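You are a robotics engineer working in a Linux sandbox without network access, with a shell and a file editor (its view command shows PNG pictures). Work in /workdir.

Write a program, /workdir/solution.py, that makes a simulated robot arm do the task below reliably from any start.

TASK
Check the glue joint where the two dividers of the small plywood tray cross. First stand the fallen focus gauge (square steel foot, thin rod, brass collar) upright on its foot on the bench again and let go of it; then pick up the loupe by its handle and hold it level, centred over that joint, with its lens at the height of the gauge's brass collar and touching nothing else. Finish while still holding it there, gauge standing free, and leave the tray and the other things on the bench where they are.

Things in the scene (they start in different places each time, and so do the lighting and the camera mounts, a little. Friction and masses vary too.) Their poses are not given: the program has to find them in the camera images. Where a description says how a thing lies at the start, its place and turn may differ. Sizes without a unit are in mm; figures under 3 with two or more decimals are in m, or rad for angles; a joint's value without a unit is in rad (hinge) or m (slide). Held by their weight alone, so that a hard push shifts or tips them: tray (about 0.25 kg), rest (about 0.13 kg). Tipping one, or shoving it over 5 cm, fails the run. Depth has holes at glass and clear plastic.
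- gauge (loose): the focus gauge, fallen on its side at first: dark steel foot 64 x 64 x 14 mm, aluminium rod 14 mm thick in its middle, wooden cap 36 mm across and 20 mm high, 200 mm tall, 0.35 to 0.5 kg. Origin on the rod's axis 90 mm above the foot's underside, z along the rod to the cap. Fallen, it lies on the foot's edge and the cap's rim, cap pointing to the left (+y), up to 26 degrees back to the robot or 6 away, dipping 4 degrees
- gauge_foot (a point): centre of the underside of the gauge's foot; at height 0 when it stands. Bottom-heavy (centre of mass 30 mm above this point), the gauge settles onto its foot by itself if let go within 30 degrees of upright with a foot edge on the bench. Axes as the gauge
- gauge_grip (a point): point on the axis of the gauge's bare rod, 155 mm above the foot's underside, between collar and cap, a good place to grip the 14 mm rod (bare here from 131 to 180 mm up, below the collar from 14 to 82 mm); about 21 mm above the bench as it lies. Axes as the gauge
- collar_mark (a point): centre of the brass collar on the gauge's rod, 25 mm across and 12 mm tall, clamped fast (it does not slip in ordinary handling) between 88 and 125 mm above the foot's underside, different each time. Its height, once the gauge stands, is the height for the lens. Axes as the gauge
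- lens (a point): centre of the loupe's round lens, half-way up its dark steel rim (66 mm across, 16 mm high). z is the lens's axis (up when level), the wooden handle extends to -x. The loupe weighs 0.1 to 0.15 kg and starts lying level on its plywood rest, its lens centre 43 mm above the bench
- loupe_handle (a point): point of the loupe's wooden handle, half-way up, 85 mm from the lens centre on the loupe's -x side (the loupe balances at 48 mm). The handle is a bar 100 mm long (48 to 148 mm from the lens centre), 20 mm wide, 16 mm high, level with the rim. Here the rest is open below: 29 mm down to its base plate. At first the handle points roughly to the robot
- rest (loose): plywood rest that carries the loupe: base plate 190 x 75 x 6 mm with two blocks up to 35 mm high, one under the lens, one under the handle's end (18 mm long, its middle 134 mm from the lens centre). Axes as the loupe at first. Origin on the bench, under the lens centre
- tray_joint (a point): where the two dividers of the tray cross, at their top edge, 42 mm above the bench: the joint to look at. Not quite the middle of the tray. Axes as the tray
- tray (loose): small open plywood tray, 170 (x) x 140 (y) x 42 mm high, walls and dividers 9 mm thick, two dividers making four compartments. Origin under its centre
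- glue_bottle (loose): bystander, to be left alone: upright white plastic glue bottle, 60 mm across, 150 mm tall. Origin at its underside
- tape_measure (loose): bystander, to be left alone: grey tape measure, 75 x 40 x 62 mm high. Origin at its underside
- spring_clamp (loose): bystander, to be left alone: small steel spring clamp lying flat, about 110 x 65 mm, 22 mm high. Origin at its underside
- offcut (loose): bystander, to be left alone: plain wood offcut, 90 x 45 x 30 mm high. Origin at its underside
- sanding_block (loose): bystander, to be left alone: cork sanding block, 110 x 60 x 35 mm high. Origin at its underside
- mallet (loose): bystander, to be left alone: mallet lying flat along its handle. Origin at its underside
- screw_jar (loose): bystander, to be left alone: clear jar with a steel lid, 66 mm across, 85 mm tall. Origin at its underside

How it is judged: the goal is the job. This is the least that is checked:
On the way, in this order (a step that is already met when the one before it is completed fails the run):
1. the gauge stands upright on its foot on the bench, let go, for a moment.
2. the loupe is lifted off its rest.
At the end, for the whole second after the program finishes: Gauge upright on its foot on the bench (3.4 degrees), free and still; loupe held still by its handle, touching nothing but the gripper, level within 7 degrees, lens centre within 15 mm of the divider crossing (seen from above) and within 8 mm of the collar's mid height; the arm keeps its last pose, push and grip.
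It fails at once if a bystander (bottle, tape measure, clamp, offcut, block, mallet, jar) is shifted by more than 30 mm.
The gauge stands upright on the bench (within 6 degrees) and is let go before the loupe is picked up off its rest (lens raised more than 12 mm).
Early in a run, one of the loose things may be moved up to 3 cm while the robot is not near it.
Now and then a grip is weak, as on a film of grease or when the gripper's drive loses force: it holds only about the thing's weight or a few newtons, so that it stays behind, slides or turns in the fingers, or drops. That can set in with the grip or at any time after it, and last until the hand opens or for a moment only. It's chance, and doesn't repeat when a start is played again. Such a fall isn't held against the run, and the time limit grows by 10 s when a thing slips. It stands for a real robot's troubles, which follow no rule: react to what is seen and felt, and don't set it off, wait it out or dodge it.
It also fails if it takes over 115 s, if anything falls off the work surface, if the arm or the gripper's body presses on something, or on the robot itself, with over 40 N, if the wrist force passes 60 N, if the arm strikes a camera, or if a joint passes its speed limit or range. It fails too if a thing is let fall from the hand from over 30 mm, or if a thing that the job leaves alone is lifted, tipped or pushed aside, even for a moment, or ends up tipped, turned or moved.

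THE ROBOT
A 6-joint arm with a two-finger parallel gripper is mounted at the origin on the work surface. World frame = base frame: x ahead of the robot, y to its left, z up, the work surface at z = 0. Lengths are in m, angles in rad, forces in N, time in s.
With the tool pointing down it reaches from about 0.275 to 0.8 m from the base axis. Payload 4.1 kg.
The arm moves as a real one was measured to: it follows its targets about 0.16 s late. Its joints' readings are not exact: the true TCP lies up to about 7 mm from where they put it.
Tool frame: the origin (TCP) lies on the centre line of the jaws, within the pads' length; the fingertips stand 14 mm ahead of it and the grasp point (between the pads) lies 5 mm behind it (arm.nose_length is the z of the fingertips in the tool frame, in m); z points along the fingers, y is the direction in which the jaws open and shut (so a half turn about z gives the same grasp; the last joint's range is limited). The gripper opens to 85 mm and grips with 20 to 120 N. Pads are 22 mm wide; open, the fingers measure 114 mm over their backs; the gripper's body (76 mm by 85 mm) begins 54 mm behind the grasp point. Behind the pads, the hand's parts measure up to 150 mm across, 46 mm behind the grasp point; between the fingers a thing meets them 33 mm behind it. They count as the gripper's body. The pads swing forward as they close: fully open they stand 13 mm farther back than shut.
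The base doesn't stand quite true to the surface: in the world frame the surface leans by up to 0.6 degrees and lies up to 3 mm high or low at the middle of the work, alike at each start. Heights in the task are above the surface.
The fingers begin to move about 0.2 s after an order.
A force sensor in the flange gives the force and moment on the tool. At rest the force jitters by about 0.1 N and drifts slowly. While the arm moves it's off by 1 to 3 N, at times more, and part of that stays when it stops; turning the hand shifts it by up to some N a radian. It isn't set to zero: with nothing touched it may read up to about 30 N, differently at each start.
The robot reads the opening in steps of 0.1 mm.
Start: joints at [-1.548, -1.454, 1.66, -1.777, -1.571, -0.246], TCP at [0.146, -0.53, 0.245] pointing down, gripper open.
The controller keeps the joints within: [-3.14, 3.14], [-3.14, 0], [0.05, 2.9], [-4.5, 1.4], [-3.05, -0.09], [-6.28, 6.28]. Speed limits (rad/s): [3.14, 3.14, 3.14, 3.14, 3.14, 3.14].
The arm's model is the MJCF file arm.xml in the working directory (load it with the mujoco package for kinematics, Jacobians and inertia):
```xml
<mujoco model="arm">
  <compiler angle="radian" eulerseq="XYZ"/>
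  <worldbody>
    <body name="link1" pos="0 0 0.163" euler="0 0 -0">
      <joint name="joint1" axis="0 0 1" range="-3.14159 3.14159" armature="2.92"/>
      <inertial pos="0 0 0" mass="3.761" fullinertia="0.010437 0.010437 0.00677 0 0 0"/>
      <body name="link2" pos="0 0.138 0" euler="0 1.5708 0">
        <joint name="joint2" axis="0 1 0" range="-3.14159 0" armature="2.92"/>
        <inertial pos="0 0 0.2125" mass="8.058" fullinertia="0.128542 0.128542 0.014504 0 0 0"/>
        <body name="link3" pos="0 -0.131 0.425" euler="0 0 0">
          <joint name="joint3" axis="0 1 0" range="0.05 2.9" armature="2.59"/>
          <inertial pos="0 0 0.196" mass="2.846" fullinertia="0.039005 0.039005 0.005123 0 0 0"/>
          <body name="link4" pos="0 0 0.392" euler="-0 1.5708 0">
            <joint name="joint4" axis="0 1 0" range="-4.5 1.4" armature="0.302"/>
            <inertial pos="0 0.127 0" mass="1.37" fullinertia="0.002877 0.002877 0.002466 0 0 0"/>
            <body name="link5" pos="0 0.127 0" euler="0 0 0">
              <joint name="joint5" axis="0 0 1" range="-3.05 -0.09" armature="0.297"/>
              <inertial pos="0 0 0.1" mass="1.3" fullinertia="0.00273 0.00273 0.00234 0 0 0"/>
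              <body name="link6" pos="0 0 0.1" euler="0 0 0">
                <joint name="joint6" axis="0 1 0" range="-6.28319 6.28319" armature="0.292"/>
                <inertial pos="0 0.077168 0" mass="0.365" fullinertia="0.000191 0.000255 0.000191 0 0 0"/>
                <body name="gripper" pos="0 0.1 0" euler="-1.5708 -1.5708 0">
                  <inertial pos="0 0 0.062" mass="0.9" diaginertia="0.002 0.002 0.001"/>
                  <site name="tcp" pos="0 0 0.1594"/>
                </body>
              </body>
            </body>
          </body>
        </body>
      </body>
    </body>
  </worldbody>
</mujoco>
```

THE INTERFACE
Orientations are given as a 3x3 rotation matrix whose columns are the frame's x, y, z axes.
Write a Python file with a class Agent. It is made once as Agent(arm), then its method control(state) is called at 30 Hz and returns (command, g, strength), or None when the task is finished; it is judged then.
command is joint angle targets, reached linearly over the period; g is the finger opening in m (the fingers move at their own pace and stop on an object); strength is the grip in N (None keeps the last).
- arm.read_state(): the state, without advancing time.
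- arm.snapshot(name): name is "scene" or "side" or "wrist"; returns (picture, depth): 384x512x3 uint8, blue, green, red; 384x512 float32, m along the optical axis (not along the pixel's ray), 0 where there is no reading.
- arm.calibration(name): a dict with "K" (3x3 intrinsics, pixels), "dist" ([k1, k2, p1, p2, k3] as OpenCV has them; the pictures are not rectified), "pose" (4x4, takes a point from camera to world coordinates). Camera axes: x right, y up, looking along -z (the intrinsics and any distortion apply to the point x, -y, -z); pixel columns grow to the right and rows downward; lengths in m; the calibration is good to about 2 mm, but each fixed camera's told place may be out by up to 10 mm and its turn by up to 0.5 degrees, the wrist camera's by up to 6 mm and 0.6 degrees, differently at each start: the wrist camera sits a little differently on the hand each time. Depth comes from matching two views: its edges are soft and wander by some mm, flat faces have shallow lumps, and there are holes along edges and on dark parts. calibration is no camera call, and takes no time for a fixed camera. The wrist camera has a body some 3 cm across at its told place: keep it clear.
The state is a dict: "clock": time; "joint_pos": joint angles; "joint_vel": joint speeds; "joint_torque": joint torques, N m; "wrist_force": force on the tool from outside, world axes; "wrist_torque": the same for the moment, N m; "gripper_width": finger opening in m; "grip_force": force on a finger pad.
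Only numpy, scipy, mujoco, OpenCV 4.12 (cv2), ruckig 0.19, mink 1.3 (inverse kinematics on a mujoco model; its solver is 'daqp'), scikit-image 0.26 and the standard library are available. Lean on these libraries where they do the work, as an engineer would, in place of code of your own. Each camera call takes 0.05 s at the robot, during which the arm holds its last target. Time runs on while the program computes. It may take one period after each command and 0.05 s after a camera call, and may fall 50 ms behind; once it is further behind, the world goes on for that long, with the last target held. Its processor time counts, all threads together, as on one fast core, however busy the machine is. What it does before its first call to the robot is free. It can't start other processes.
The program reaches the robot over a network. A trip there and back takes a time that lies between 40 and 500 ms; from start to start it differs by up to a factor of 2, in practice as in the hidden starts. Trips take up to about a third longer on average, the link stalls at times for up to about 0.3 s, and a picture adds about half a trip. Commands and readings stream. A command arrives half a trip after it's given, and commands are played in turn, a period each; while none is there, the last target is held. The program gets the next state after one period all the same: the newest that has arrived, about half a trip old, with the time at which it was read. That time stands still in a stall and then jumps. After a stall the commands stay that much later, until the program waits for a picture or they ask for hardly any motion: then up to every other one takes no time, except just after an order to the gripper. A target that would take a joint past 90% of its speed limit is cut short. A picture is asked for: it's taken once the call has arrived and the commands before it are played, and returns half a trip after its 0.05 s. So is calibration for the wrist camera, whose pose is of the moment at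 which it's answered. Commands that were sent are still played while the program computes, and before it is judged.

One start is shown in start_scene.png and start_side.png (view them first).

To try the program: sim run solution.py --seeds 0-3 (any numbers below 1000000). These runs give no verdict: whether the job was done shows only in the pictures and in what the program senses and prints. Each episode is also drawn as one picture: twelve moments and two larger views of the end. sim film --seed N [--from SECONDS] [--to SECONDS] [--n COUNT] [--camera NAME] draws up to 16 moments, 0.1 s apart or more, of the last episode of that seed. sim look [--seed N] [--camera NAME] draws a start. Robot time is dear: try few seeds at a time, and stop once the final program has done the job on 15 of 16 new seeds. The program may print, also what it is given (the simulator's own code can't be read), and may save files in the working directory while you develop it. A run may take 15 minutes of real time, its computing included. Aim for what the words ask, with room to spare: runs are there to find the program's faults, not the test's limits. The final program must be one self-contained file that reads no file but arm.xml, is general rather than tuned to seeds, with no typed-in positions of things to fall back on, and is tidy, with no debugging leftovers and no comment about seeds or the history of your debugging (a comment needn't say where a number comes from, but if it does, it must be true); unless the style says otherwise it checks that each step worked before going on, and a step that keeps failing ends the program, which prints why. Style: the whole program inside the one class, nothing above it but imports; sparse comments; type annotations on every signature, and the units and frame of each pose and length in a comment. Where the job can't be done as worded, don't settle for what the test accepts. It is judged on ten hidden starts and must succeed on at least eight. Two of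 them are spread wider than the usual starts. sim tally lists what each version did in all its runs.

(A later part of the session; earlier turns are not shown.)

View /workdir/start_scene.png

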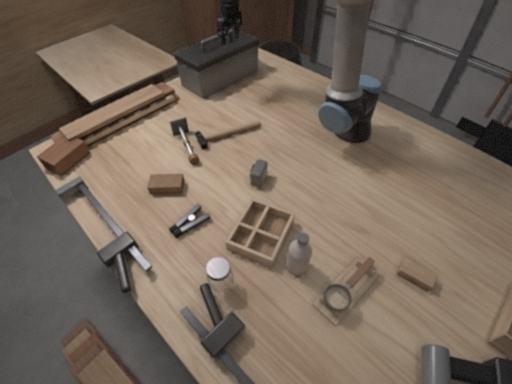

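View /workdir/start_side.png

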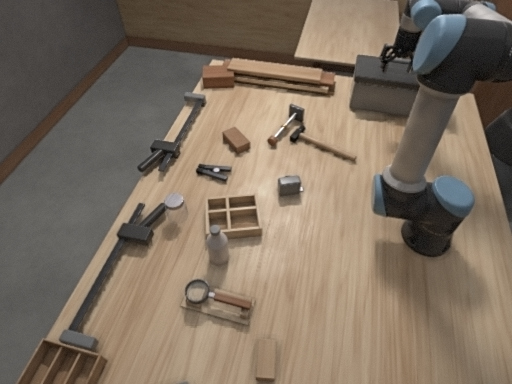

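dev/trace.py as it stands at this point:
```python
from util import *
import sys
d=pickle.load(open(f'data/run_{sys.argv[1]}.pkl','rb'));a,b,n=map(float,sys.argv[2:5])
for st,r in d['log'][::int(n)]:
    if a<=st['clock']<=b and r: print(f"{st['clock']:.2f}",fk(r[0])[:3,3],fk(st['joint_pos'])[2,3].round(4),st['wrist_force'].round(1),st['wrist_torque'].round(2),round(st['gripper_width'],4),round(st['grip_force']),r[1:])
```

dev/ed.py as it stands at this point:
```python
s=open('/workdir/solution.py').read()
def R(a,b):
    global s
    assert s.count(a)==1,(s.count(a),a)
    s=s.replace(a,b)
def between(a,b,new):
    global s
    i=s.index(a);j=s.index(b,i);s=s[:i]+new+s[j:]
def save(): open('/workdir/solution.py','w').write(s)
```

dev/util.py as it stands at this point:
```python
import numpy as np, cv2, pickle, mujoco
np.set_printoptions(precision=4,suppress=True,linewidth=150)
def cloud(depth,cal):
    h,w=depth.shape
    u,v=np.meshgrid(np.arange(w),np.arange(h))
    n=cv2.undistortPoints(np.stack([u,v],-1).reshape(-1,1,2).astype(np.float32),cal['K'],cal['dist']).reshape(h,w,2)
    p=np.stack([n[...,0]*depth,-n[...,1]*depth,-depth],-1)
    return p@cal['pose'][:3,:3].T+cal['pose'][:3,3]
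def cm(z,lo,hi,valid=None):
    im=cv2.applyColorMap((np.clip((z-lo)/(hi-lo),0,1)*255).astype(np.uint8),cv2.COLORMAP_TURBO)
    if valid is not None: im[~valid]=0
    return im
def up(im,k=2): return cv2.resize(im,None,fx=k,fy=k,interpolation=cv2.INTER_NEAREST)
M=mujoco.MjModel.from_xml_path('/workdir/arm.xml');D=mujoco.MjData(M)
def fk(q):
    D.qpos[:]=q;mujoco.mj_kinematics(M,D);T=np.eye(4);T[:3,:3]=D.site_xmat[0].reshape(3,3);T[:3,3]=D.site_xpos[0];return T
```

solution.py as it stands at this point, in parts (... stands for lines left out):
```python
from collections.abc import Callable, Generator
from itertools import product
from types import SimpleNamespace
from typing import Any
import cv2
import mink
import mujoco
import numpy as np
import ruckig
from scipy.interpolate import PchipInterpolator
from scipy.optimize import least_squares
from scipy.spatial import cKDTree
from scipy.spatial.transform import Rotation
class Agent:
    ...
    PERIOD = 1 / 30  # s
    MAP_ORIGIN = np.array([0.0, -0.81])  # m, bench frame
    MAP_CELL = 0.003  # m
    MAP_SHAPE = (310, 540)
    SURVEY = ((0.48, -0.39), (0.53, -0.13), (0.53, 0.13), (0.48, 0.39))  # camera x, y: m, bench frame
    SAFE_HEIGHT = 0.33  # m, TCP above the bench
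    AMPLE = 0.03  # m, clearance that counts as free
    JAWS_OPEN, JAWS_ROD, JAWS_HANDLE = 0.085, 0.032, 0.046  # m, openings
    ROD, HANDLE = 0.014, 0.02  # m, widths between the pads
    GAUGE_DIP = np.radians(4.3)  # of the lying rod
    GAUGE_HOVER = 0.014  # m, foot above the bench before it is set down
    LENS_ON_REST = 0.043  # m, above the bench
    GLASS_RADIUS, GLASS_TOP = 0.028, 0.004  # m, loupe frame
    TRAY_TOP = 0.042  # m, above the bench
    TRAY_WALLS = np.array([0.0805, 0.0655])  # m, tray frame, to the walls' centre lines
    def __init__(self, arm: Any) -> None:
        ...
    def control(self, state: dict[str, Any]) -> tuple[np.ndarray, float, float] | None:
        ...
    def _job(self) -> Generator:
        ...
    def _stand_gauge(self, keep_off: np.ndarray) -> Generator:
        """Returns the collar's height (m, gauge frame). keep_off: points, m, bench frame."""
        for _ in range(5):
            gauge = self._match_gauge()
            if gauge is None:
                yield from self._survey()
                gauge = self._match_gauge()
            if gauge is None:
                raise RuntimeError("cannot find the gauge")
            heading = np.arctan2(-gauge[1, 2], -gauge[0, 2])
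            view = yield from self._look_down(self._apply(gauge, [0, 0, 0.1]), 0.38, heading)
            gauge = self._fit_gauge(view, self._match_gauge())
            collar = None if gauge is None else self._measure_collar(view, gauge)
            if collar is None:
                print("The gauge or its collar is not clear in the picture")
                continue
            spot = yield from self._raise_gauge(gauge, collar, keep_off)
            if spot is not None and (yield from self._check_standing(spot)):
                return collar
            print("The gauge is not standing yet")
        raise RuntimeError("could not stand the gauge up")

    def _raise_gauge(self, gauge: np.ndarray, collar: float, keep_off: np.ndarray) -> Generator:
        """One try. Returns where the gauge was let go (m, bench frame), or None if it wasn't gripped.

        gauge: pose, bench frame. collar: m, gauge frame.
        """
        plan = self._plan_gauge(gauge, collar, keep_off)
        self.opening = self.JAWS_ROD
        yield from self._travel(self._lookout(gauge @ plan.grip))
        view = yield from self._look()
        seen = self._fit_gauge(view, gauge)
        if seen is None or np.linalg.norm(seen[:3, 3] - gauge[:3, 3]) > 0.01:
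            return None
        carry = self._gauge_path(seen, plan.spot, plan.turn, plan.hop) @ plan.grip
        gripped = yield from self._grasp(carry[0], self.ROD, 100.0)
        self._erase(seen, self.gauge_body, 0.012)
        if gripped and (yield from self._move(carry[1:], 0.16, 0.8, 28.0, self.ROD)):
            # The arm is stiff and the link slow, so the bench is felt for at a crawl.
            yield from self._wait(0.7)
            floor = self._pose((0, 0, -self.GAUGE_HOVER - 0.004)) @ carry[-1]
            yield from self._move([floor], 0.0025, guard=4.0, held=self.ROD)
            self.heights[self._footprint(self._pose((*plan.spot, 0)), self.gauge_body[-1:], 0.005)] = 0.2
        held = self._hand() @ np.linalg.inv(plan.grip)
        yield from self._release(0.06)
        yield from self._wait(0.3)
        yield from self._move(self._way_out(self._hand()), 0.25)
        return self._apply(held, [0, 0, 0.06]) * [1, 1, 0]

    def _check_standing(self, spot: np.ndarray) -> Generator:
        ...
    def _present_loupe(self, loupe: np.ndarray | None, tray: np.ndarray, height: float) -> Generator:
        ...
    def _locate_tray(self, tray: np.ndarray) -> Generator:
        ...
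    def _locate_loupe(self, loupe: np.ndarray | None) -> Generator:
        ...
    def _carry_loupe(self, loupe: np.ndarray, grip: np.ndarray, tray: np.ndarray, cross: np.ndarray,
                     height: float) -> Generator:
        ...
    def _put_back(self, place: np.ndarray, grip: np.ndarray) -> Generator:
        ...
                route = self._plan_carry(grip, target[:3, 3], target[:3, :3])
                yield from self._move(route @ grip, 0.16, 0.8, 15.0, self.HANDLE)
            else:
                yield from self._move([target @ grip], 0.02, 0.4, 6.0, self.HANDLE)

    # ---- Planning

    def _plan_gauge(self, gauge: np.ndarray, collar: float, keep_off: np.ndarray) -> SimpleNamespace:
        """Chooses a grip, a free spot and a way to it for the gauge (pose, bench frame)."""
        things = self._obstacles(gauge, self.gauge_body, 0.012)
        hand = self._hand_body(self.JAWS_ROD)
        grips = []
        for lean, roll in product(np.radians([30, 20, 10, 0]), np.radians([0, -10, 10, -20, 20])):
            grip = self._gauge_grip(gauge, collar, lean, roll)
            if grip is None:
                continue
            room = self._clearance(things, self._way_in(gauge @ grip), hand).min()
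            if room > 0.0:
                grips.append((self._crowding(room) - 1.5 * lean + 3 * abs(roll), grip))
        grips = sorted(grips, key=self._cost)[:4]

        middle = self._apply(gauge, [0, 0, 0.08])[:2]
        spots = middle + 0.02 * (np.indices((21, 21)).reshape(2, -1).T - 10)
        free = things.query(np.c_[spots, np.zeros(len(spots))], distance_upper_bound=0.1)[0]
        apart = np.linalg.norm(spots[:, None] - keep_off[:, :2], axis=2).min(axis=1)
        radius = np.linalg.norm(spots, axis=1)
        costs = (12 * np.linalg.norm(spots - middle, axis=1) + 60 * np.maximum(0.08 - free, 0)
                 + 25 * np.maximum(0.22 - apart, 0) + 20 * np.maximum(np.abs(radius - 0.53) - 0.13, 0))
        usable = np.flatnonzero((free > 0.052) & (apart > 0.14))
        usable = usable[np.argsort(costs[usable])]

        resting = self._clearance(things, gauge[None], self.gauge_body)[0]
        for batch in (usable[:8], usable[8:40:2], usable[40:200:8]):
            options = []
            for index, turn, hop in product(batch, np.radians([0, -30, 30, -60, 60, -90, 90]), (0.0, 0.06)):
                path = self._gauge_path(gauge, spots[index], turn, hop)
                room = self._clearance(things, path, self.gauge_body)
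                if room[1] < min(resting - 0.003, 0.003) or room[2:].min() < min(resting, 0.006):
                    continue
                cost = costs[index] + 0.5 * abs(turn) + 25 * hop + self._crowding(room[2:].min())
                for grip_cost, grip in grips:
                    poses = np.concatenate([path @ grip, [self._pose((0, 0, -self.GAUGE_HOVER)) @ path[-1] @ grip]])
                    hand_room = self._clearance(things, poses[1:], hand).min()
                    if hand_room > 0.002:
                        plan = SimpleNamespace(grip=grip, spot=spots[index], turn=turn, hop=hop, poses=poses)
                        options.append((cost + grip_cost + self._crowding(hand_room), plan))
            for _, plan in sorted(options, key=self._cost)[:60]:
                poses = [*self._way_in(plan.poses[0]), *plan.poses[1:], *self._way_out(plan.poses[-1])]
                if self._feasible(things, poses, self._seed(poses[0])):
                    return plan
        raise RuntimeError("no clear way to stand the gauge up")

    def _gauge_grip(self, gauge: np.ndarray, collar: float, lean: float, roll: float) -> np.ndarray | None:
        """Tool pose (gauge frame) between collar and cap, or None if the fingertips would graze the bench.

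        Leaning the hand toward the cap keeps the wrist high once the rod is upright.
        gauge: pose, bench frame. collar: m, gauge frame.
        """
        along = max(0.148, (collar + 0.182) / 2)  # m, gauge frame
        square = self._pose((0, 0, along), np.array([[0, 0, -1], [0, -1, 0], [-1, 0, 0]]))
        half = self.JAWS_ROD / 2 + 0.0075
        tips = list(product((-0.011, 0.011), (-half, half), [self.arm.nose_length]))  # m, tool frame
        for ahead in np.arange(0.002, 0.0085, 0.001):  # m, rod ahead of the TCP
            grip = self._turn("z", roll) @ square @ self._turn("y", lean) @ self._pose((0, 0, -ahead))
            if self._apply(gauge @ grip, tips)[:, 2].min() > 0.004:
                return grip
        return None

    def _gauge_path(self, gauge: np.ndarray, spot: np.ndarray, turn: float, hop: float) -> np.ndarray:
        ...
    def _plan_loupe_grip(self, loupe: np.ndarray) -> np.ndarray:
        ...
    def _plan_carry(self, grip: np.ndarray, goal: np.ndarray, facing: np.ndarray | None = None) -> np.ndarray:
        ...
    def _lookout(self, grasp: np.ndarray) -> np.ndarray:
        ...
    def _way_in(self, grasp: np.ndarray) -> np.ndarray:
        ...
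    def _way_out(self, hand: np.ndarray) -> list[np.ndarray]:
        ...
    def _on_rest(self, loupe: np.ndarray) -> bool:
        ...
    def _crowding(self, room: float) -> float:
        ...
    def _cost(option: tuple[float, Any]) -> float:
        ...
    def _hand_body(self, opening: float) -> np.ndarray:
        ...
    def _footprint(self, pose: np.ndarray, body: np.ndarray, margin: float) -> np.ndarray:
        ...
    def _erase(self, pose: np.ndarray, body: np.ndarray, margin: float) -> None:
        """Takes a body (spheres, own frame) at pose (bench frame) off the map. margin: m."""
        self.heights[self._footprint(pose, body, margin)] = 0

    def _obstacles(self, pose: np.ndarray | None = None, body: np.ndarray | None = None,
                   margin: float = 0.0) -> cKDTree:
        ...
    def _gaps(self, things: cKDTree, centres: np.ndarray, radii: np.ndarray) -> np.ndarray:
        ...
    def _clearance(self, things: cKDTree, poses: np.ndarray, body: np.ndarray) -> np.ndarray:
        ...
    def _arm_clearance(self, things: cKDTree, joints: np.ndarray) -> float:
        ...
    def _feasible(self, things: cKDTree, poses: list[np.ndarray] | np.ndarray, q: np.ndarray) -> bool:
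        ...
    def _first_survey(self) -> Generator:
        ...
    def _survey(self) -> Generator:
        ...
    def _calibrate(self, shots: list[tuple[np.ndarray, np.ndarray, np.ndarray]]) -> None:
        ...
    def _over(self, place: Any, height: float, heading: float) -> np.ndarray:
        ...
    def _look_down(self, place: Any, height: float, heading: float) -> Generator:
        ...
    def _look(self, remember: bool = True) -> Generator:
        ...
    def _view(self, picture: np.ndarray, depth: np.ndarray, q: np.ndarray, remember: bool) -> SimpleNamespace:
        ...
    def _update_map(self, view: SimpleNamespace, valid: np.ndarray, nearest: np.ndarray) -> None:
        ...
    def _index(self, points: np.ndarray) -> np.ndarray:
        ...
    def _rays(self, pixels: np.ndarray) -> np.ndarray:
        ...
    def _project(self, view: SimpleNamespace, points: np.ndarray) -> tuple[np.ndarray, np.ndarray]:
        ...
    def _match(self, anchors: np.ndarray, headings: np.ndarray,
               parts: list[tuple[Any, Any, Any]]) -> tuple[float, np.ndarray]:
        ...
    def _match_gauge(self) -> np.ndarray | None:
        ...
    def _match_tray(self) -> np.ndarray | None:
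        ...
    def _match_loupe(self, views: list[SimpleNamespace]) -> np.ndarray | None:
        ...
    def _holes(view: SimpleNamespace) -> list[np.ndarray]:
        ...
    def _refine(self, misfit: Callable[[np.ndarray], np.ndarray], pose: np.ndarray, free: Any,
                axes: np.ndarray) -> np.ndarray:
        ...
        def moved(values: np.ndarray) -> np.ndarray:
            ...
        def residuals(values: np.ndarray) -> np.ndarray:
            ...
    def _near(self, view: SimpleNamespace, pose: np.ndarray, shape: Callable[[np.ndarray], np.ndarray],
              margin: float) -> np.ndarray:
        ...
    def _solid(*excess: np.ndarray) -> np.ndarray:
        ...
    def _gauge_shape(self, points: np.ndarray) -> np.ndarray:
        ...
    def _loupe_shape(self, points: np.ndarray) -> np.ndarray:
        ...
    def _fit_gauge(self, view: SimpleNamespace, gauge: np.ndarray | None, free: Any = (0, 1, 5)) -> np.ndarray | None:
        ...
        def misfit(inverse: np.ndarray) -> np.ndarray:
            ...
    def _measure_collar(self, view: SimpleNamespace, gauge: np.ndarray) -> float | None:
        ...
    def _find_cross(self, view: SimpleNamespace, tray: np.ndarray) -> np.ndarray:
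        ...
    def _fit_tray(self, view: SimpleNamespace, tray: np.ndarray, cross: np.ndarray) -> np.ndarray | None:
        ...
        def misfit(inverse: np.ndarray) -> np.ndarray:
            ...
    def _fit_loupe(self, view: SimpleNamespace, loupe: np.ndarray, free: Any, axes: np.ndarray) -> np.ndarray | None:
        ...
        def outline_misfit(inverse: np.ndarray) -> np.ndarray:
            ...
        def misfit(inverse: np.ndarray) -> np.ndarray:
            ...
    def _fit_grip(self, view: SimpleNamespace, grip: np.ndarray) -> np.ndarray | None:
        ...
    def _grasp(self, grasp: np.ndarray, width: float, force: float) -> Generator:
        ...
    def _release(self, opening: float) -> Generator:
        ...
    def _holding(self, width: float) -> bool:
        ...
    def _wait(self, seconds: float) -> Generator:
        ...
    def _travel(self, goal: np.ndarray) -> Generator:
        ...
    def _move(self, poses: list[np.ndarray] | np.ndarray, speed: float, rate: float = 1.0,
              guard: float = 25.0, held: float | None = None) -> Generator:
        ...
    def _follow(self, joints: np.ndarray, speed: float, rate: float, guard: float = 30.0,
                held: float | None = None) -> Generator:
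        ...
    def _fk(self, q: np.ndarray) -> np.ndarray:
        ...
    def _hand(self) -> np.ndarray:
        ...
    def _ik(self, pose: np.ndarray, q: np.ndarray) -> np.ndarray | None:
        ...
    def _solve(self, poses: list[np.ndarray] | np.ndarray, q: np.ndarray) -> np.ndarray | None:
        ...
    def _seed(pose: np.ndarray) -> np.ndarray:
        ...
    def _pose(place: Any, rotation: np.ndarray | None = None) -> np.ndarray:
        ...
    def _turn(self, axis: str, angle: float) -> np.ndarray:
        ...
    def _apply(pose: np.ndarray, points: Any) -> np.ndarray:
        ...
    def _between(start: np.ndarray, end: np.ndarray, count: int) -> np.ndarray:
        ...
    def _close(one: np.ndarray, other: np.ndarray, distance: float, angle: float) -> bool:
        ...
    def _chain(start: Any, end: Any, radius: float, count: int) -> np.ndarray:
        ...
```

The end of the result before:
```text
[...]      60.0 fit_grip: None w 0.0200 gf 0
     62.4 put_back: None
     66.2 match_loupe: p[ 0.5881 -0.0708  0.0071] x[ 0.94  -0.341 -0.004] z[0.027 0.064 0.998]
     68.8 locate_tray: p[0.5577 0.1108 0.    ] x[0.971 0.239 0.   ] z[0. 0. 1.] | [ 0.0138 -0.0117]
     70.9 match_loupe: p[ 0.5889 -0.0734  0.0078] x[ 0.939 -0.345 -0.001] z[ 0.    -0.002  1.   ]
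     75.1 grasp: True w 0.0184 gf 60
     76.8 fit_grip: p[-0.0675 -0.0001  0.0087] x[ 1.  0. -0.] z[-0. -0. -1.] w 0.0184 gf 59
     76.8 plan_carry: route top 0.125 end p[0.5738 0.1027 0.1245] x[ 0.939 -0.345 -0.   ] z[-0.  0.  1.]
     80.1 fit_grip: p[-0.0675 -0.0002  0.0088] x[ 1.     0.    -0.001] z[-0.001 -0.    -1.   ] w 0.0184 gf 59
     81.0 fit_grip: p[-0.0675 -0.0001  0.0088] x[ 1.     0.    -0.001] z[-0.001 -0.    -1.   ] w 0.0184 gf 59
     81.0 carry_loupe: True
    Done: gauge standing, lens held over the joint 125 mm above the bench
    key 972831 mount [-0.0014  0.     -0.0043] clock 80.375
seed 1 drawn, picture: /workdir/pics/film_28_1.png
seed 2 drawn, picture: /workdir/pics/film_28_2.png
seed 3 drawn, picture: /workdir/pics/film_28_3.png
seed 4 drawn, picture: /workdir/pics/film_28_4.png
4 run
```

```bash
cd /workdir; sim film --seed 1 --from 20 --to 26.5 --n 16 --camera side; sim film --seed 3 --from 60 --to 66 --n 8 --camera wrist; python3 dev/trace.py 949771 61 64.5 5
```

```text
picture: /workdir/pics/part_0_1.png
picture: /workdir/pics/part_1_3.png
61.00 [ 0.6252 -0.0054  0.0633] 0.0794 [3.9 0.9 1.1] [-0.   -0.08  0.02] 0.046 0 (0.046, 60.0)
61.16 [ 0.6252 -0.0054  0.0604] 0.077 [ 3.2 -0.3  0.9] [-0.   -0.08  0.01] 0.046 0 (0.046, 60.0)
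61.34 [ 0.6251 -0.0053  0.0598] 0.0721 [ 4.2 -0.6  1.2] [-0.02 -0.07  0.02] 0.046 0 (0.046, 60.0)
61.49 [ 0.6251 -0.0053  0.0598] 0.067 [ 4.6 -0.3  0.6] [-0.01 -0.07  0.01] 0.046 0 (0.0, 20.0)
61.65 [ 0.6251 -0.0053  0.0598] 0.0626 [4.7 0.7 1.5] [-0.02 -0.1   0.03] 0.046 0 (0.0, 20.0)
61.83 [ 0.6251 -0.0053  0.0598] 0.0603 [4.2 0.5 0.3] [ 0.   -0.1   0.01] 0.046 0 (0.0, 20.0)
62.02 [ 0.6251 -0.0053  0.0598] 0.0599 [4.4 0.5 0.3] [-0.   -0.09  0.01] 0.0454 0 (0.0, 20.0)
62.16 [ 0.6251 -0.0053  0.0598] 0.0598 [4.4 0.3 0.6] [-0.02 -0.09  0.02] 0.0253 0 (0.0, 20.0)
62.33 [ 0.6251 -0.0053  0.0598] 0.0599 [4.6 0.6 1.2] [ 0.01 -0.1   0.02] 0.0193 23 (0.0, 60.0)
62.49 [ 0.6251 -0.0053  0.0598] 0.0599 [4.3 0.5 1.7] [ 0.02 -0.09  0.02] 0.0193 23 (0.0, 60.0)
62.65 [ 0.6251 -0.0053  0.0598] 0.0601 [4.  0.8 2.7] [ 0.05 -0.01  0.02] 0.0184 60 (0.0, 60.0)
62.80 [ 0.6251 -0.0053  0.0598] 0.0601 [4.2 0.6 3. ] [ 0.03 -0.05  0.  ] 0.0184 60 (0.0, 60.0)
63.02 [ 0.6252 -0.0054  0.0603] 0.0599 [3.8 0.6 0.9] [ 0.01 -0.12  0.03] 0.0193 26 (0.0, 60.0)
63.18 [ 0.6253 -0.0054  0.0647] 0.0599 [3.9 0.5 1.3] [ 0.   -0.1   0.02] 0.0194 22 (0.0, 60.0)
63.33 [ 0.6253 -0.0055  0.0725] 0.0599 [3.9 0.7 1.6] [ 0.01 -0.1   0.02] 0.0194 22 (0.0, 60.0)
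63.52 [ 0.6253 -0.0055  0.0785] 0.06 [ 3.8  0.6 -0.3] [ 0.02 -0.1   0.02] 0.0194 21 (0.0, 60.0)
63.67 [ 0.6253 -0.0055  0.0798] 0.0621 [ 3.8  0.3 -0.7] [ 0.   -0.08  0.02] 0.0194 21 (0.0, 60.0)
63.85 [ 0.6253 -0.0055  0.0798] 0.0685 [ 3.9  0.3 -1.8] [-0.   -0.07  0.03] 0.0194 20 (0.0, 60.0)
63.98 [ 0.6253 -0.0055  0.0798] 0.0738 [ 3.5  0.2 -1. ] [-0.01 -0.04  0.01] 0.0181 64 (0.0, 60.0)
```

View /workdir/pics/part_0_1.png

View /workdir/pics/part_1_3.png

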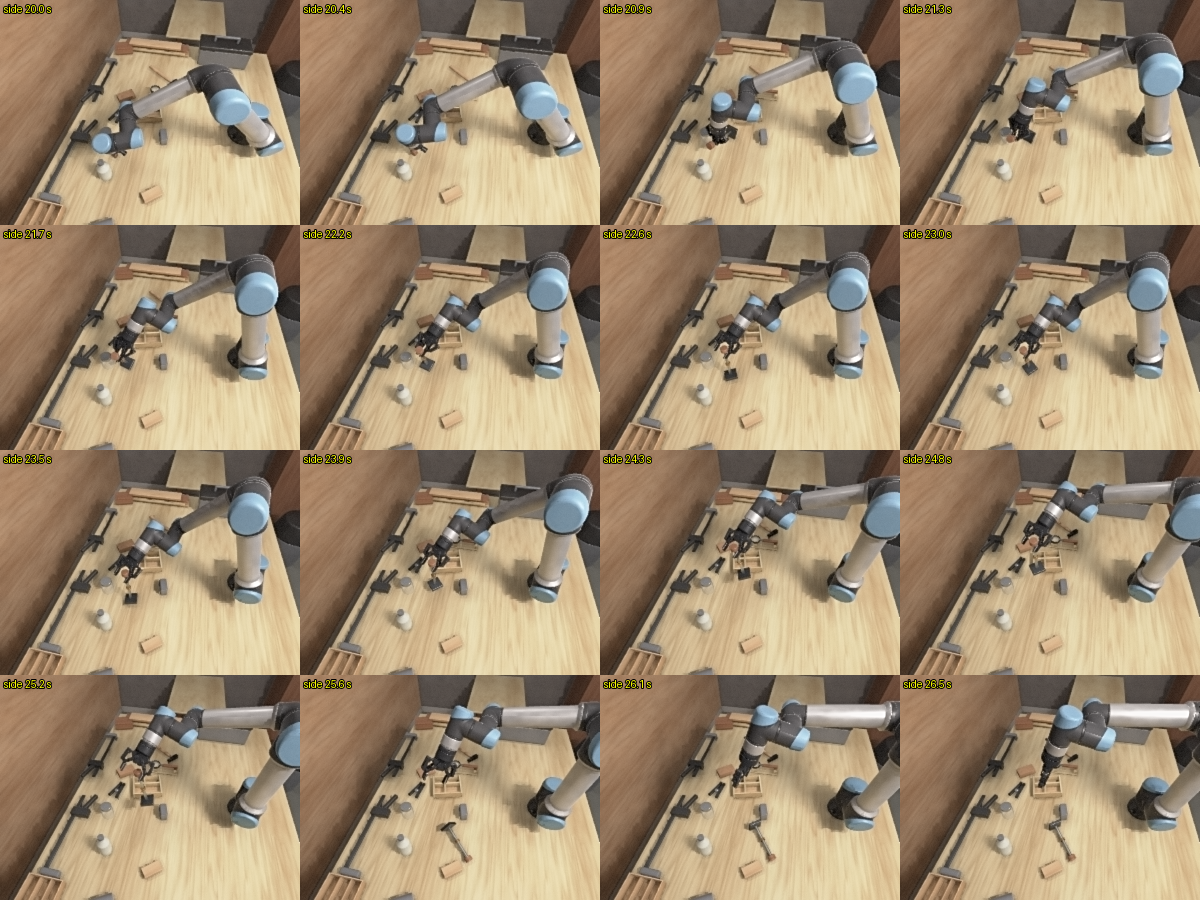

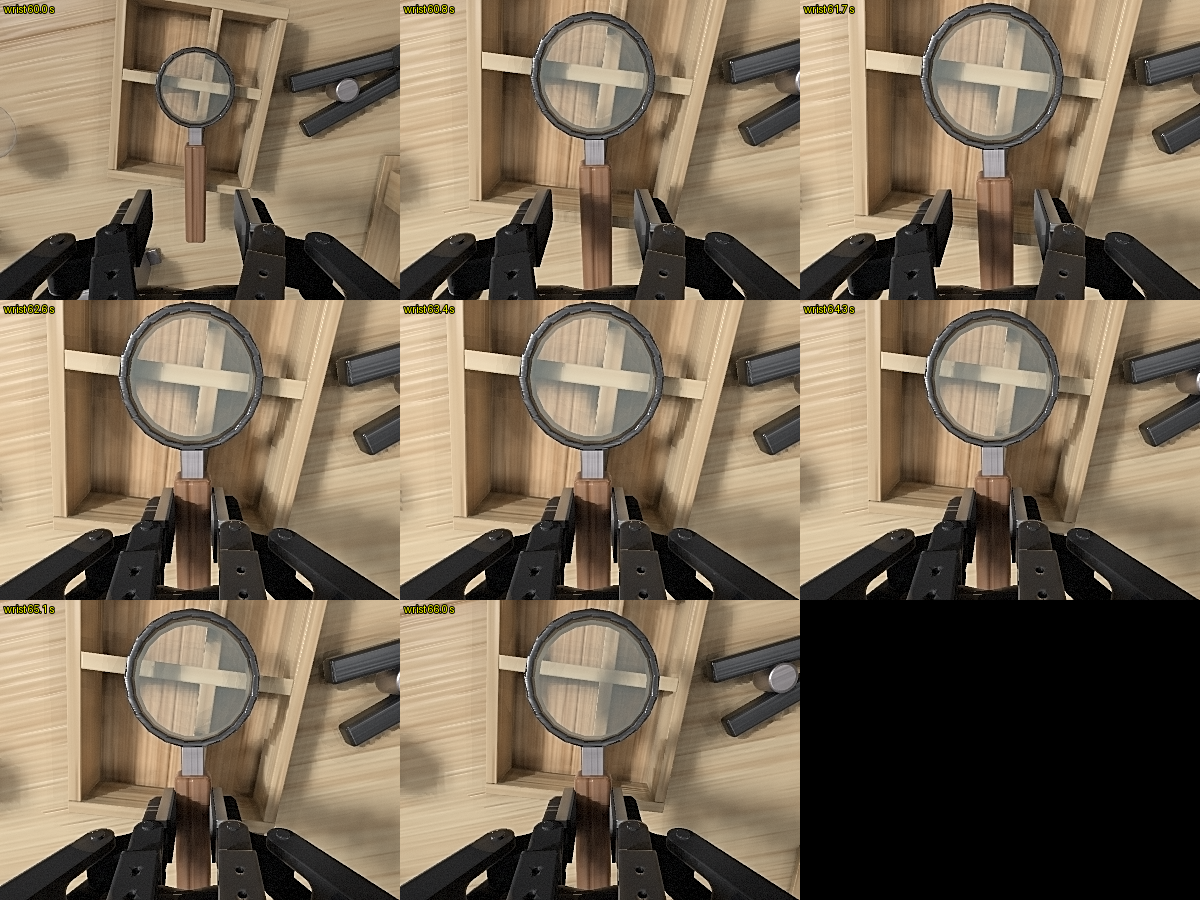

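```bash
cd /workdir; sim film --seed 1 --from 21.2 --to 24 --n 4 --camera scene;  sim film --seed 1 --from 21.0 --to 24 --n 8 --camera wrist; python3 dev/trace.py 946129 20 26 4
```

```text
picture: /workdir/pics/part_2_1.png
picture: /workdir/pics/part_3_1.png
20.07 [0.6493 0.2384 0.0797] 0.0271 [-1.1 -9.1 -3.2] [ 1.01 -0.14  0.15] 0.0106 98 (0.0, 100.0)
20.15 [0.6505 0.2413 0.0966] 0.0281 [-1.  -9.1 -4.3] [ 0.96 -0.08  0.09] 0.0106 98 (0.0, 100.0)
20.32 [0.6509 0.2424 0.1115] 0.0367 [ -1.  -10.1  -7.3] [ 1.08 -0.08  0.06] 0.0106 98 (0.0, 100.0)
20.47 [0.6506 0.2418 0.1244] 0.0523 [ -0.4 -11.1  -8.6] [ 1.15 -0.02  0.09] 0.0106 98 (0.0, 100.0)
20.60 [0.6499 0.2399 0.1354] 0.0698 [ -2.4 -11.5  -8.3] [0.98 0.04 0.1 ] 0.0106 98 (0.0, 100.0)
20.73 [0.6487 0.2369 0.1449] 0.0862 [ -1.4 -11.7  -8.1] [0.69 0.15 0.1 ] 0.0106 98 (0.0, 100.0)
20.85 [0.6472 0.233  0.1532] 0.1011 [ -1.8 -11.8  -9.5] [0.36 0.26 0.11] 0.0106 98 (0.0, 100.0)
21.00 [0.6455 0.2286 0.1574] 0.1169 [ -1.4 -10.8  -9.4] [0.03 0.37 0.1 ] 0.0106 98 (0.0, 100.0)
21.10 [0.6432 0.2229 0.163 ] 0.1261 [ -1.3 -11.9 -10.1] [-0.22  0.46  0.1 ] 0.0106 98 (0.0, 100.0)
21.26 [0.6386 0.2111 0.1652] 0.1386 [ -2.2 -10.9 -10.8] [-0.59  0.59  0.1 ] 0.0112 76 (0.0, 100.0)
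21.39 [0.6343 0.2    0.1675] 0.1479 [ -2.4 -12.3  -6.6] [-0.75  0.5   0.09] 0.0292 0 (0.0, 100.0)
21.52 [0.6338 0.1986 0.1676] 0.1539 [ -1.7 -12.4  -8.1] [-1.02  0.64  0.08] 0.03 0 (0.06, 100.0)
21.62 [0.6338 0.1986 0.1676] 0.1574 [ -2.9 -13.8 -10.3] [-1.31  0.8   0.05] 0.03 1 (0.06, 100.0)
21.77 [0.6338 0.1986 0.1676] 0.1626 [  0.5 -12.5  -7.1] [-1.15  0.23 -0.08] 0.0114 84 (0.06, 100.0)
21.93 [0.6338 0.1986 0.1676] 0.1654 [ -2.1 -13.3 -10.7] [-1.62  0.83  0.02] 0.011 98 (0.06, 100.0)
22.06 [0.6338 0.1986 0.1676] 0.1662 [ -1.3 -12.5 -13.3] [-1.93  1.08  0.07] 0.011 99 (0.06, 100.0)
22.18 [0.6338 0.1986 0.1676] 0.1668 [ -1.7 -11.5 -12.7] [-1.91  1.09  0.1 ] 0.0126 41 (0.06, 100.0)
22.29 [0.6338 0.1986 0.1676] 0.167 [ -1.2 -12.7 -12.6] [-2.07  1.02  0.01] 0.0281 2 (0.06, 100.0)
22.45 [0.6338 0.1986 0.1676] 0.1671 [ -1.4 -11.8 -13.1] [-1.97  1.01  0.09] 0.0517 2 (0.06, 100.0)
22.58 [0.6338 0.1986 0.1676] 0.1671 [ -1.9 -11.6 -12.6] [-1.97  1.05  0.17] 0.06 2 (0.06, 100.0)
22.73 [0.6338 0.1986 0.1676] 0.1672 [ -1.8 -11.7 -12.5] [-1.89  0.98  0.15] 0.06 2 (0.06, 100.0)
22.85 [0.6335 0.1981 0.1679] 0.1671 [ -1.3 -12.  -12.9] [-2.01  0.99  0.09] 0.06 2 (0.06, 100.0)
23.00 [0.6303 0.1932 0.1719] 0.1671 [ -1.4 -12.2 -12.4] [-2.06  0.96  0.03] 0.06 2 (0.06, 100.0)
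23.12 [0.6222 0.1806 0.1821] 0.1671 [ -1.3 -12.1 -12.2] [-2.06  0.94  0.02] 0.06 2 (0.06, 100.0)
23.27 [0.6094 0.1607 0.1981] 0.1671 [ -1.3 -11.8 -12.4] [-2.05  0.98  0.07] 0.06 2 (0.06, 100.0)
23.38 [0.5955 0.1363 0.216 ] 0.1673 [ -1.3 -11.2 -12.3] [-1.99  0.98  0.13] 0.06 2 (0.06, 100.0)
23.53 [0.5934 0.1356 0.2471] 0.1699 [ -1.1 -10.7 -14. ] [-1.99  0.99  0.1 ] 0.06 2 (0.06, 100.0)
23.67 [0.5933 0.1354 0.28  ] 0.1776 [ -1.8 -11.4 -13.3] [-2.02  0.98  0.11] 0.06 2 (0.06, 100.0)
23.77 [0.5933 0.1352 0.3074] 0.1873 [ -0.8 -11.6 -13.6] [-2.04  0.97  0.06] 0.06 2 (0.06, 100.0)
23.88 [0.5932 0.135  0.3241] 0.2017 [ -1.2 -11.3 -13.7] [-2.06  0.94  0.01] 0.06 2 (0.06, 100.0)
24.07 [0.5932 0.135  0.33  ] 0.2336 [ -2.7 -12.7 -14. ] [-2.18  1.07  0.08] 0.06 2 (0.06, 100.0)
24.18 [0.5932 0.135  0.3303] 0.2615 [ -2.2 -12.7 -11.8] [-2.05  1.03  0.13] 0.06 2 (0.085, 100.0)
24.33 [0.5928 0.1361 0.3297] 0.2949 [ -1.6 -13.6 -12.1] [-1.94  0.99  0.14] 0.06 2 (0.085, 100.0)
24.46 [0.5908 0.1409 0.3269] 0.3147 [ -1.4 -12.3 -12. ] [-1.88  0.92  0.08] 0.06 2 (0.085, 100.0)
24.60 [0.5867 0.1492 0.3225] 0.3263 [ -1.2 -11.7 -12.6] [-1.88  0.88  0.04] 0.06 2 (0.085, 100.0)
24.73 [0.5804 0.1588 0.3182] 0.3291 [ -0.9 -11.5 -12.8] [-1.99  0.92 -0.  ] 0.06 2 (0.085, 100.0)
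24.82 [0.5729 0.1671 0.3158] 0.3293 [ -1.6 -12.4 -13.1] [-2.06  0.95  0.02] 0.0647 2 (0.085, 100.0)
24.98 [0.5649 0.1737 0.3157] 0.3276 [ -1.3 -14.  -13.5] [-2.01  0.91  0.05] 0.0846 2 (0.085, 100.0)
25.11 [0.5565 0.1787 0.3181] 0.324 [ -0.7 -12.7 -11.1] [-1.86  0.97  0.14] 0.085 2 (0.085, 100.0)
25.25 [0.5479 0.1822 0.323 ] 0.3198 [ -0.2 -12.3  -7.5] [-1.14  0.62  0.03] 0.085 0 (0.085, 100.0)
25.40 [0.5393 0.1846 0.3306] 0.3163 [  0.3 -12.5  -6. ] [-1.    0.56 -0.  ] 0.085 0 (0.085, 100.0)
25.51 [0.5309 0.186  0.3405] 0.3154 [  1.7 -11.5  -7.7] [-0.89  0.53 -0.02] 0.085 0 (0.085, 100.0)
25.63 [0.5247 0.1866 0.3496] 0.3163 [  1.7 -12.4  -5.7] [-0.73  0.51 -0.03] 0.085 0 (0.085, 100.0)
25.79 [0.5212 0.1868 0.3553] 0.3206 [  1.5 -10.3  -6. ] [-0.55  0.48 -0.07] 0.085 0 (0.085, 100.0)
25.93 [0.5204 0.1868 0.3568] 0.3275 [ 3.6 -8.7 -3.7] [-0.39  0.5  -0.06] 0.085 0 (0.085, 100.0)
```

```bash
cd /workdir; cat > dev/e2.py <<'E'
from ed import *
between("        if gripped and (yield from self._move(carry[1:]","            self.heights[self._footprint(",
'''        # Even after a slip the move is finished: opened in the air, the hand can hook the cap.
        if gripped and (yield from self._move(carry[1:], 0.16, 0.8, 28.0)):
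            yield from self._wait(0.7)
            # The arm is stiff and the link slow, so the bench is felt for at a crawl.
            floor = self._pose((0, 0, -self.GAUGE_HOVER - 0.004)) @ carry[-1]
            yield from self._move([floor], 0.0025 if self._holding(self.ROD) else 0.02, guard=4.0)
''')
R("along = max(0.148, (collar + 0.182) / 2)  # m, gauge frame","along = 0.175 - 0.011 / np.cos(lean) - 0.0166 * np.tan(lean)  # m, gauge frame: pads 5 mm short of the cap")
R("gauge: np.ndarray, collar: float, lean: float","gauge: np.ndarray, lean: float")
R("        gauge: pose, bench frame. collar: m, gauge frame.\n        \"\"\"\n        along","        gauge: pose, bench frame.\n        \"\"\"\n        along")
R("self._gauge_grip(gauge, collar, lean, roll)","self._gauge_grip(gauge, lean, roll)")
R("def _plan_gauge(self, gauge: np.ndarray, collar: float, keep_off","def _plan_gauge(self, gauge: np.ndarray, keep_off")
R("self._plan_gauge(gauge, collar, keep_off)","self._plan_gauge(gauge, keep_off)")
R("def _raise_gauge(self, gauge: np.ndarray, collar: float, keep_off","def _raise_gauge(self, gauge: np.ndarray, keep_off")
R("self._raise_gauge(gauge, collar, keep_off)","self._raise_gauge(gauge, keep_off)")
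R('''or None if it wasn't gripped.

        gauge: pose, bench frame. collar: m, gauge frame.''','''or None if it had moved.

        gauge: pose, bench frame. keep_off: points, m, bench frame.''')
save()
E
python3 dev/e2.py
cat > dev/stress.py <<'E'
from util import *
import sys,glob,time,types
sys.path.insert(0,'/workdir')
from solution import Agent
from multiprocessing import Pool
def load(f,n=5):
    d=pickle.load(open(f,'rb'))
    a=Agent(types.SimpleNamespace(nose_length=.014));a.state=d['log'][0][0];a.lens=d['lens'];a.mount=d['mount']
    c,r=np.meshgrid(np.arange(512.),np.arange(384.));a.rays=a._rays(np.dstack([c,r]))
    vs=[a._view(v[1],v[2],v[3],v[4]) for v in d['views'][:n]];a.q=d['views'][n-1][3]
    return a,vs,d
def job(f):
    a,vs,d=load(f,6);rng=np.random.default_rng(abs(hash(f))%1000);out=[]
    g,tr,l=a._match_gauge(),a._match_tray(),a._match_loupe(vs[:5]);g=a._fit_gauge(vs[5],g)
    H=a.heights.copy();out.append(f'{f} toolbox {H[:110,:90].max():.3f}')
    for i in range(10):
        T=a._pose((.55+rng.uniform(-.1,.07),rng.uniform(-.1,.1),0))@a._turn('z',rng.uniform(-.4,.4))@a._pose((-.55,0,0))
        src=a._apply(np.linalg.inv(T),np.dstack([a.cells,0*H]));a.heights=H[tuple(a._index(src))]
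        G,TR,L=T@g,T@tr,T@l;t=time.process_time()
        try:
            p=a._plan_gauge(G,np.array([TR[:3,3],L[:3,3],a._apply(L,[-.11,0,0])]))
            th=a._obstacles(G,a.gauge_body,.012)
            s=f'lean {np.degrees(np.arcsin(-p.grip[2,2])):.0f} turn {np.degrees(p.turn):.0f} hop {p.hop} move {np.linalg.norm(p.spot-G[:2,3]):.2f} room {a._clearance(th,p.poses,a._hand_body(.032)).min():.3f} t {time.process_time()-t:.1f}'
            a._erase(G,a.gauge_body,.012);a.heights[a._footprint(a._pose((*p.spot,0)),a.gauge_body[-1:],0)]=.2
            gr=a._plan_loupe_grip(L);P=a._pose((0,0,.02))@L@gr;a.q=a._ik(P,a._seed(P));a._erase(L,a.loupe_body,.006)
            t=time.process_time();r=a._plan_carry(gr,a._apply(TR,[.014,-.012,.09]));s+=f' | back {gr[0,3]:.3f} top {r[:,2,3].max():.3f} t {time.process_time()-t:.1f}'
        except RuntimeError as e: s=f'FAIL {e} r={np.linalg.norm(a._apply(G,[0,0,.15])[:2]):.2f} tray r={np.linalg.norm(TR[:2,3]):.2f} t {time.process_time()-t:.1f}'
        out.append(f'  {G[:2,3].round(2)} {np.degrees(np.arctan2(G[1,2],G[0,2])):.0f} {s}')
    return '\n'.join(out)
if __name__=='__main__':
    for r in Pool(4).imap(job,sorted(glob.glob('data/run_*'))): print(r)
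E
OMP_NUM_THREADS=1 OPENBLAS_NUM_THREADS=1 python3 dev/stress.py
```

```text
data/run_931457.pkl toolbox 0.198
  [0.64 0.14] 85 lean 30 turn 0 hop 0.0 move 0.08 room 0.030 t 0.4 | back -0.067 top 0.095 t 0.3
  [0.63 0.22] 89 lean 30 turn 0 hop 0.0 move 0.09 room 0.030 t 0.4 | back -0.067 top 0.095 t 0.3
  [0.66 0.15] 102 lean 30 turn 0 hop 0.0 move 0.07 room 0.030 t 0.5 | back -0.067 top 0.095 t 0.3
  [0.7  0.09] 98 lean 30 turn 0 hop 0.0 move 0.09 room 0.030 t 0.4 | back -0.067 top 0.095 t 0.3
  [0.55 0.13] 105 lean 30 turn 0 hop 0.0 move 0.07 room 0.030 t 0.4 | back -0.067 top 0.095 t 0.3
  [0.67 0.11] 87 lean 30 turn 0 hop 0.0 move 0.09 room 0.030 t 0.4 | back -0.067 top 0.095 t 0.3
  [0.56 0.29] 105 lean 30 turn 0 hop 0.0 move 0.07 room 0.030 t 0.4 | back -0.067 top 0.095 t 0.3
  [0.67 0.16] 92 lean 30 turn 0 hop 0.0 move 0.09 room 0.030 t 0.4 | back -0.067 top 0.095 t 0.3
  [0.56 0.11] 108 lean 30 turn 0 hop 0.0 move 0.07 room 0.030 t 0.4 | back -0.067 top 0.095 t 0.3
  [0.74 0.19] 82 FAIL no clear way to stand the gauge up r=0.83 tray r=0.64 t 2.8
data/run_946129.pkl toolbox 0.169
  [0.58 0.07] 83 lean 20 turn 0 hop 0.0 move 0.08 room 0.018 t 0.4 | back -0.067 top 0.095 t 0.4
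  [0.65 0.05] 56 lean 10 turn 0 hop 0.0 move 0.09 room 0.030 t 0.6 | back -0.067 top 0.095 t 0.3
  [0.6  0.17] 57 lean 10 turn 0 hop 0.0 move 0.11 room 0.028 t 0.5 | back -0.067 top 0.095 t 0.3
  [ 0.53 -0.01] 61 lean 10 turn 30 hop 0.0 move 0.08 room 0.028 t 0.5 | back -0.067 top 0.095 t 0.3
  [0.65 0.01] 61 lean 20 turn 0 hop 0.0 move 0.09 room 0.019 t 0.4 | back -0.067 top 0.095 t 0.5
  [0.48 0.18] 91 lean 20 turn 0 hop 0.0 move 0.08 room 0.017 t 0.5 | back -0.067 top 0.095 t 0.4
  [0.53 0.02] 85 lean 10 turn 0 hop 0.0 move 0.08 room 0.029 t 0.4 | back -0.067 top 0.095 t 0.3
  [0.64 0.14] 79 lean 10 turn 30 hop 0.0 move 0.08 room 0.027 t 0.5 | back -0.067 top 0.095 t 0.4
  [0.51 0.11] 67 lean 20 turn 0 hop 0.0 move 0.08 room 0.018 t 0.4 | back -0.067 top 0.095 t 0.3
  [0.59 0.02] 84 lean 20 turn 0 hop 0.0 move 0.08 room 0.017 t 0.4 | back -0.067 top 0.095 t 0.4
data/run_949771.pkl toolbox 0.167
  [0.62 0.27] 77 FAIL no clear way to stand the gauge up r=0.77 tray r=0.73 t 2.5
  [0.55 0.29] 90 lean 30 turn 0 hop 0.0 move 0.08 room 0.030 t 0.4 | back -0.067 top 0.095 t 0.3
  [0.33 0.14] 108 lean 30 turn 0 hop 0.0 move 0.12 room 0.025 t 0.4 | back -0.067 top 0.095 t 0.3
  [0.41 0.25] 103 lean 30 turn 0 hop 0.0 move 0.08 room 0.030 t 0.3 | back -0.067 top 0.095 t 0.3
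  [0.52 0.21] 92 lean 30 turn 0 hop 0.0 move 0.10 room 0.030 t 0.4 | back -0.067 top 0.095 t 0.3
  [0.51 0.28] 89 lean 30 turn 0 hop 0.0 move 0.08 room 0.030 t 0.4 | back -0.067 top 0.095 t 0.4
  [0.56 0.18] 74 lean 30 turn 0 hop 0.0 move 0.08 room 0.030 t 0.4 | back -0.067 top 0.095 t 0.3
  [0.5  0.33] 98 lean 30 turn 0 hop 0.0 move 0.08 room 0.030 t 0.4 | back -0.067 top 0.095 t 0.3
  [0.44 0.34] 84 lean 30 turn 0 hop 0.0 move 0.08 room 0.030 t 0.4 | back -0.067 top 0.095 t 0.3
  [0.36 0.36] 99 lean 30 turn 0 hop 0.0 move 0.09 room 0.030 t 0.3 | back -0.067 top 0.095 t 0.3
data/run_960264.pkl toolbox 0.167
  [0.72 0.18] 98 lean 30 turn -30 hop 0.0 move 0.10 room 0.030 t 0.4 | back -0.067 top 0.125 t 0.3
  [0.74 0.34] 108 lean 30 turn 0 hop 0.0 move 0.16 room 0.030 t 0.5 | back -0.067 top 0.125 t 0.3
  [0.6  0.33] 130 lean 30 turn 0 hop 0.0 move 0.08 room 0.030 t 0.3 | back -0.067 top 0.125 t 0.3
  [0.58 0.3 ] 132 lean 30 turn 0 hop 0.0 move 0.08 room 0.030 t 0.3 | back -0.067 top 0.125 t 0.3
  [0.6  0.29] 128 lean 30 turn 0 hop 0.0 move 0.08 room 0.030 t 0.3 | back -0.067 top 0.125 t 0.3
  [0.55 0.21] 132 lean 30 turn 0 hop 0.0 move 0.08 room 0.030 t 0.3 | back -0.067 top 0.125 t 0.3
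  [0.77 0.15] 97 lean 20 turn 0 hop 0.0 move 0.16 room 0.027 t 0.5 | back -0.067 top 0.125 t 0.3
  [0.54 0.37] 125 lean 30 turn 0 hop 0.0 move 0.08 room 0.030 t 0.4 | back -0.067 top 0.125 t 0.3
  [0.55 0.25] 124 lean 30 turn 0 hop 0.0 move 0.08 room 0.030 t 0.4 | back -0.067 top 0.125 t 0.3
  [0.78 0.21] 90 FAIL no clear way to stand the gauge up r=0.86 tray r=0.63 t 2.7
data/run_963284.pkl toolbox 0.169
  [ 0.32 -0.32] 73 lean 10 turn 0 hop 0.0 move 0.08 room 0.024 t 0.4 | back -0.067 top 0.095 t 0.3
  [ 0.62 -0.34] 113 lean 10 turn -60 hop 0.0 move 0.10 room 0.025 t 0.6 | back -0.067 top 0.095 t 0.3
  [ 0.42 -0.26] 79 lean 10 turn 0 hop 0.0 move 0.08 room 0.024 t 0.3 | back -0.067 top 0.095 t 0.3
  [ 0.42 -0.29] 85 lean 10 turn 0 hop 0.0 move 0.08 room 0.024 t 0.3 | back -0.067 top 0.095 t 0.3
  [ 0.49 -0.27] 93 lean 10 turn -30 hop 0.0 move 0.08 room 0.025 t 0.3 | back -0.067 top 0.095 t 0.3
  [ 0.51 -0.36] 110 lean 10 turn -60 hop 0.0 move 0.08 room 0.024 t 0.5 | back -0.067 top 0.095 t 0.3
  [ 0.48 -0.28] 104 lean 10 turn -30 hop 0.0 move 0.08 room 0.024 t 0.3 | back -0.067 top 0.095 t 0.3
  [ 0.45 -0.21] 103 lean 10 turn 0 hop 0.0 move 0.08 room 0.025 t 0.4 | back -0.067 top 0.095 t 0.3
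  [ 0.4  -0.24] 91 lean 10 turn 0 hop 0.0 move 0.08 room 0.024 t 0.3 | back -0.067 top 0.095 t 0.3
  [ 0.47 -0.34] 96 lean 10 turn -30 hop 0.0 move 0.08 room 0.025 t 0.3 | back -0.067 top 0.095 t 0.3
data/run_972831.pkl toolbox 0.168
  [0.6  0.28] 59 FAIL no clear way to stand the gauge up r=0.80 tray r=0.64 t 2.6
  [0.38 0.2 ] 84 lean 30 turn 0 hop 0.0 move 0.10 room 0.030 t 0.3 | back -0.067 top 0.095 t 0.3
  [0.5  0.22] 79 lean 30 turn 0 hop 0.0 move 0.10 room 0.030 t 0.4 | back -0.067 top 0.095 t 0.3
  [0.54 0.15] 74 lean 30 turn 0 hop 0.0 move 0.10 room 0.030 t 0.4 | back -0.067 top 0.095 t 0.3
  [0.59 0.31] 59 FAIL no clear way to stand the gauge up r=0.80 tray r=0.63 t 2.5
  [0.53 0.22] 62 lean 20 turn 0 hop 0.0 move 0.10 room 0.030 t 0.5 | back -0.067 top 0.095 t 0.3
  [0.53 0.25] 75 lean 20 turn 0 hop 0.0 move 0.10 room 0.030 t 0.5 | back -0.067 top 0.095 t 0.3
  [0.54 0.28] 52 FAIL no clear way to stand the gauge up r=0.74 tray r=0.56 t 2.6
  [0.63 0.24] 58 FAIL no clear way to stand the gauge up r=0.80 tray r=0.66 t 2.7
  [0.42 0.26] 87 lean 30 turn 0 hop 0.0 move 0.10 room 0.030 t 0.3 | back -0.067 top 0.095 t 0.3
data/run_974321.pkl toolbox 0.167
  [ 0.38 -0.38] 77 lean 30 turn 0 hop 0.0 move 0.08 room 0.018 t 0.4 | back -0.067 top 0.125 t 0.3
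  [ 0.38 -0.5 ] 79 lean 30 turn 0 hop 0.0 move 0.08 room 0.016 t 0.4 | back -0.067 top 0.125 t 0.3
  [ 0.72 -0.53] 110 lean 30 turn -30 hop 0.0 move 0.26 room 0.017 t 0.5 | back -0.067 top 0.125 t 0.3
  [ 0.62 -0.58] 94 lean 30 turn -30 hop 0.0 move 0.25 room 0.017 t 0.5 | back -0.067 top 0.125 t 0.3
  [ 0.44 -0.53] 88 lean 30 turn -30 hop 0.0 move 0.08 room 0.017 t 0.5 | back -0.067 top 0.125 t 0.3
  [ 0.7  -0.46] 111 lean 30 turn -30 hop 0.0 move 0.22 room 0.017 t 0.5 | back -0.067 top 0.125 t 0.3
  [ 0.57 -0.54] 99 lean 30 turn -60 hop 0.0 move 0.10 room 0.015 t 0.6 | back -0.067 top 0.125 t 0.3
  [ 0.76 -0.38] 109 lean 30 turn -30 hop 0.0 move 0.25 room 0.017 t 0.4 | back -0.067 top 0.125 t 0.3
  [ 0.52 -0.39] 98 lean 30 turn -30 hop 0.0 move 0.08 room 0.017 t 0.5 | back -0.067 top 0.125 t 0.3
  [ 0.5  -0.49] 79 lean 30 turn -30 hop 0.0 move 0.08 room 0.016 t 0.4 | back -0.067 top 0.125 t 0.3
```

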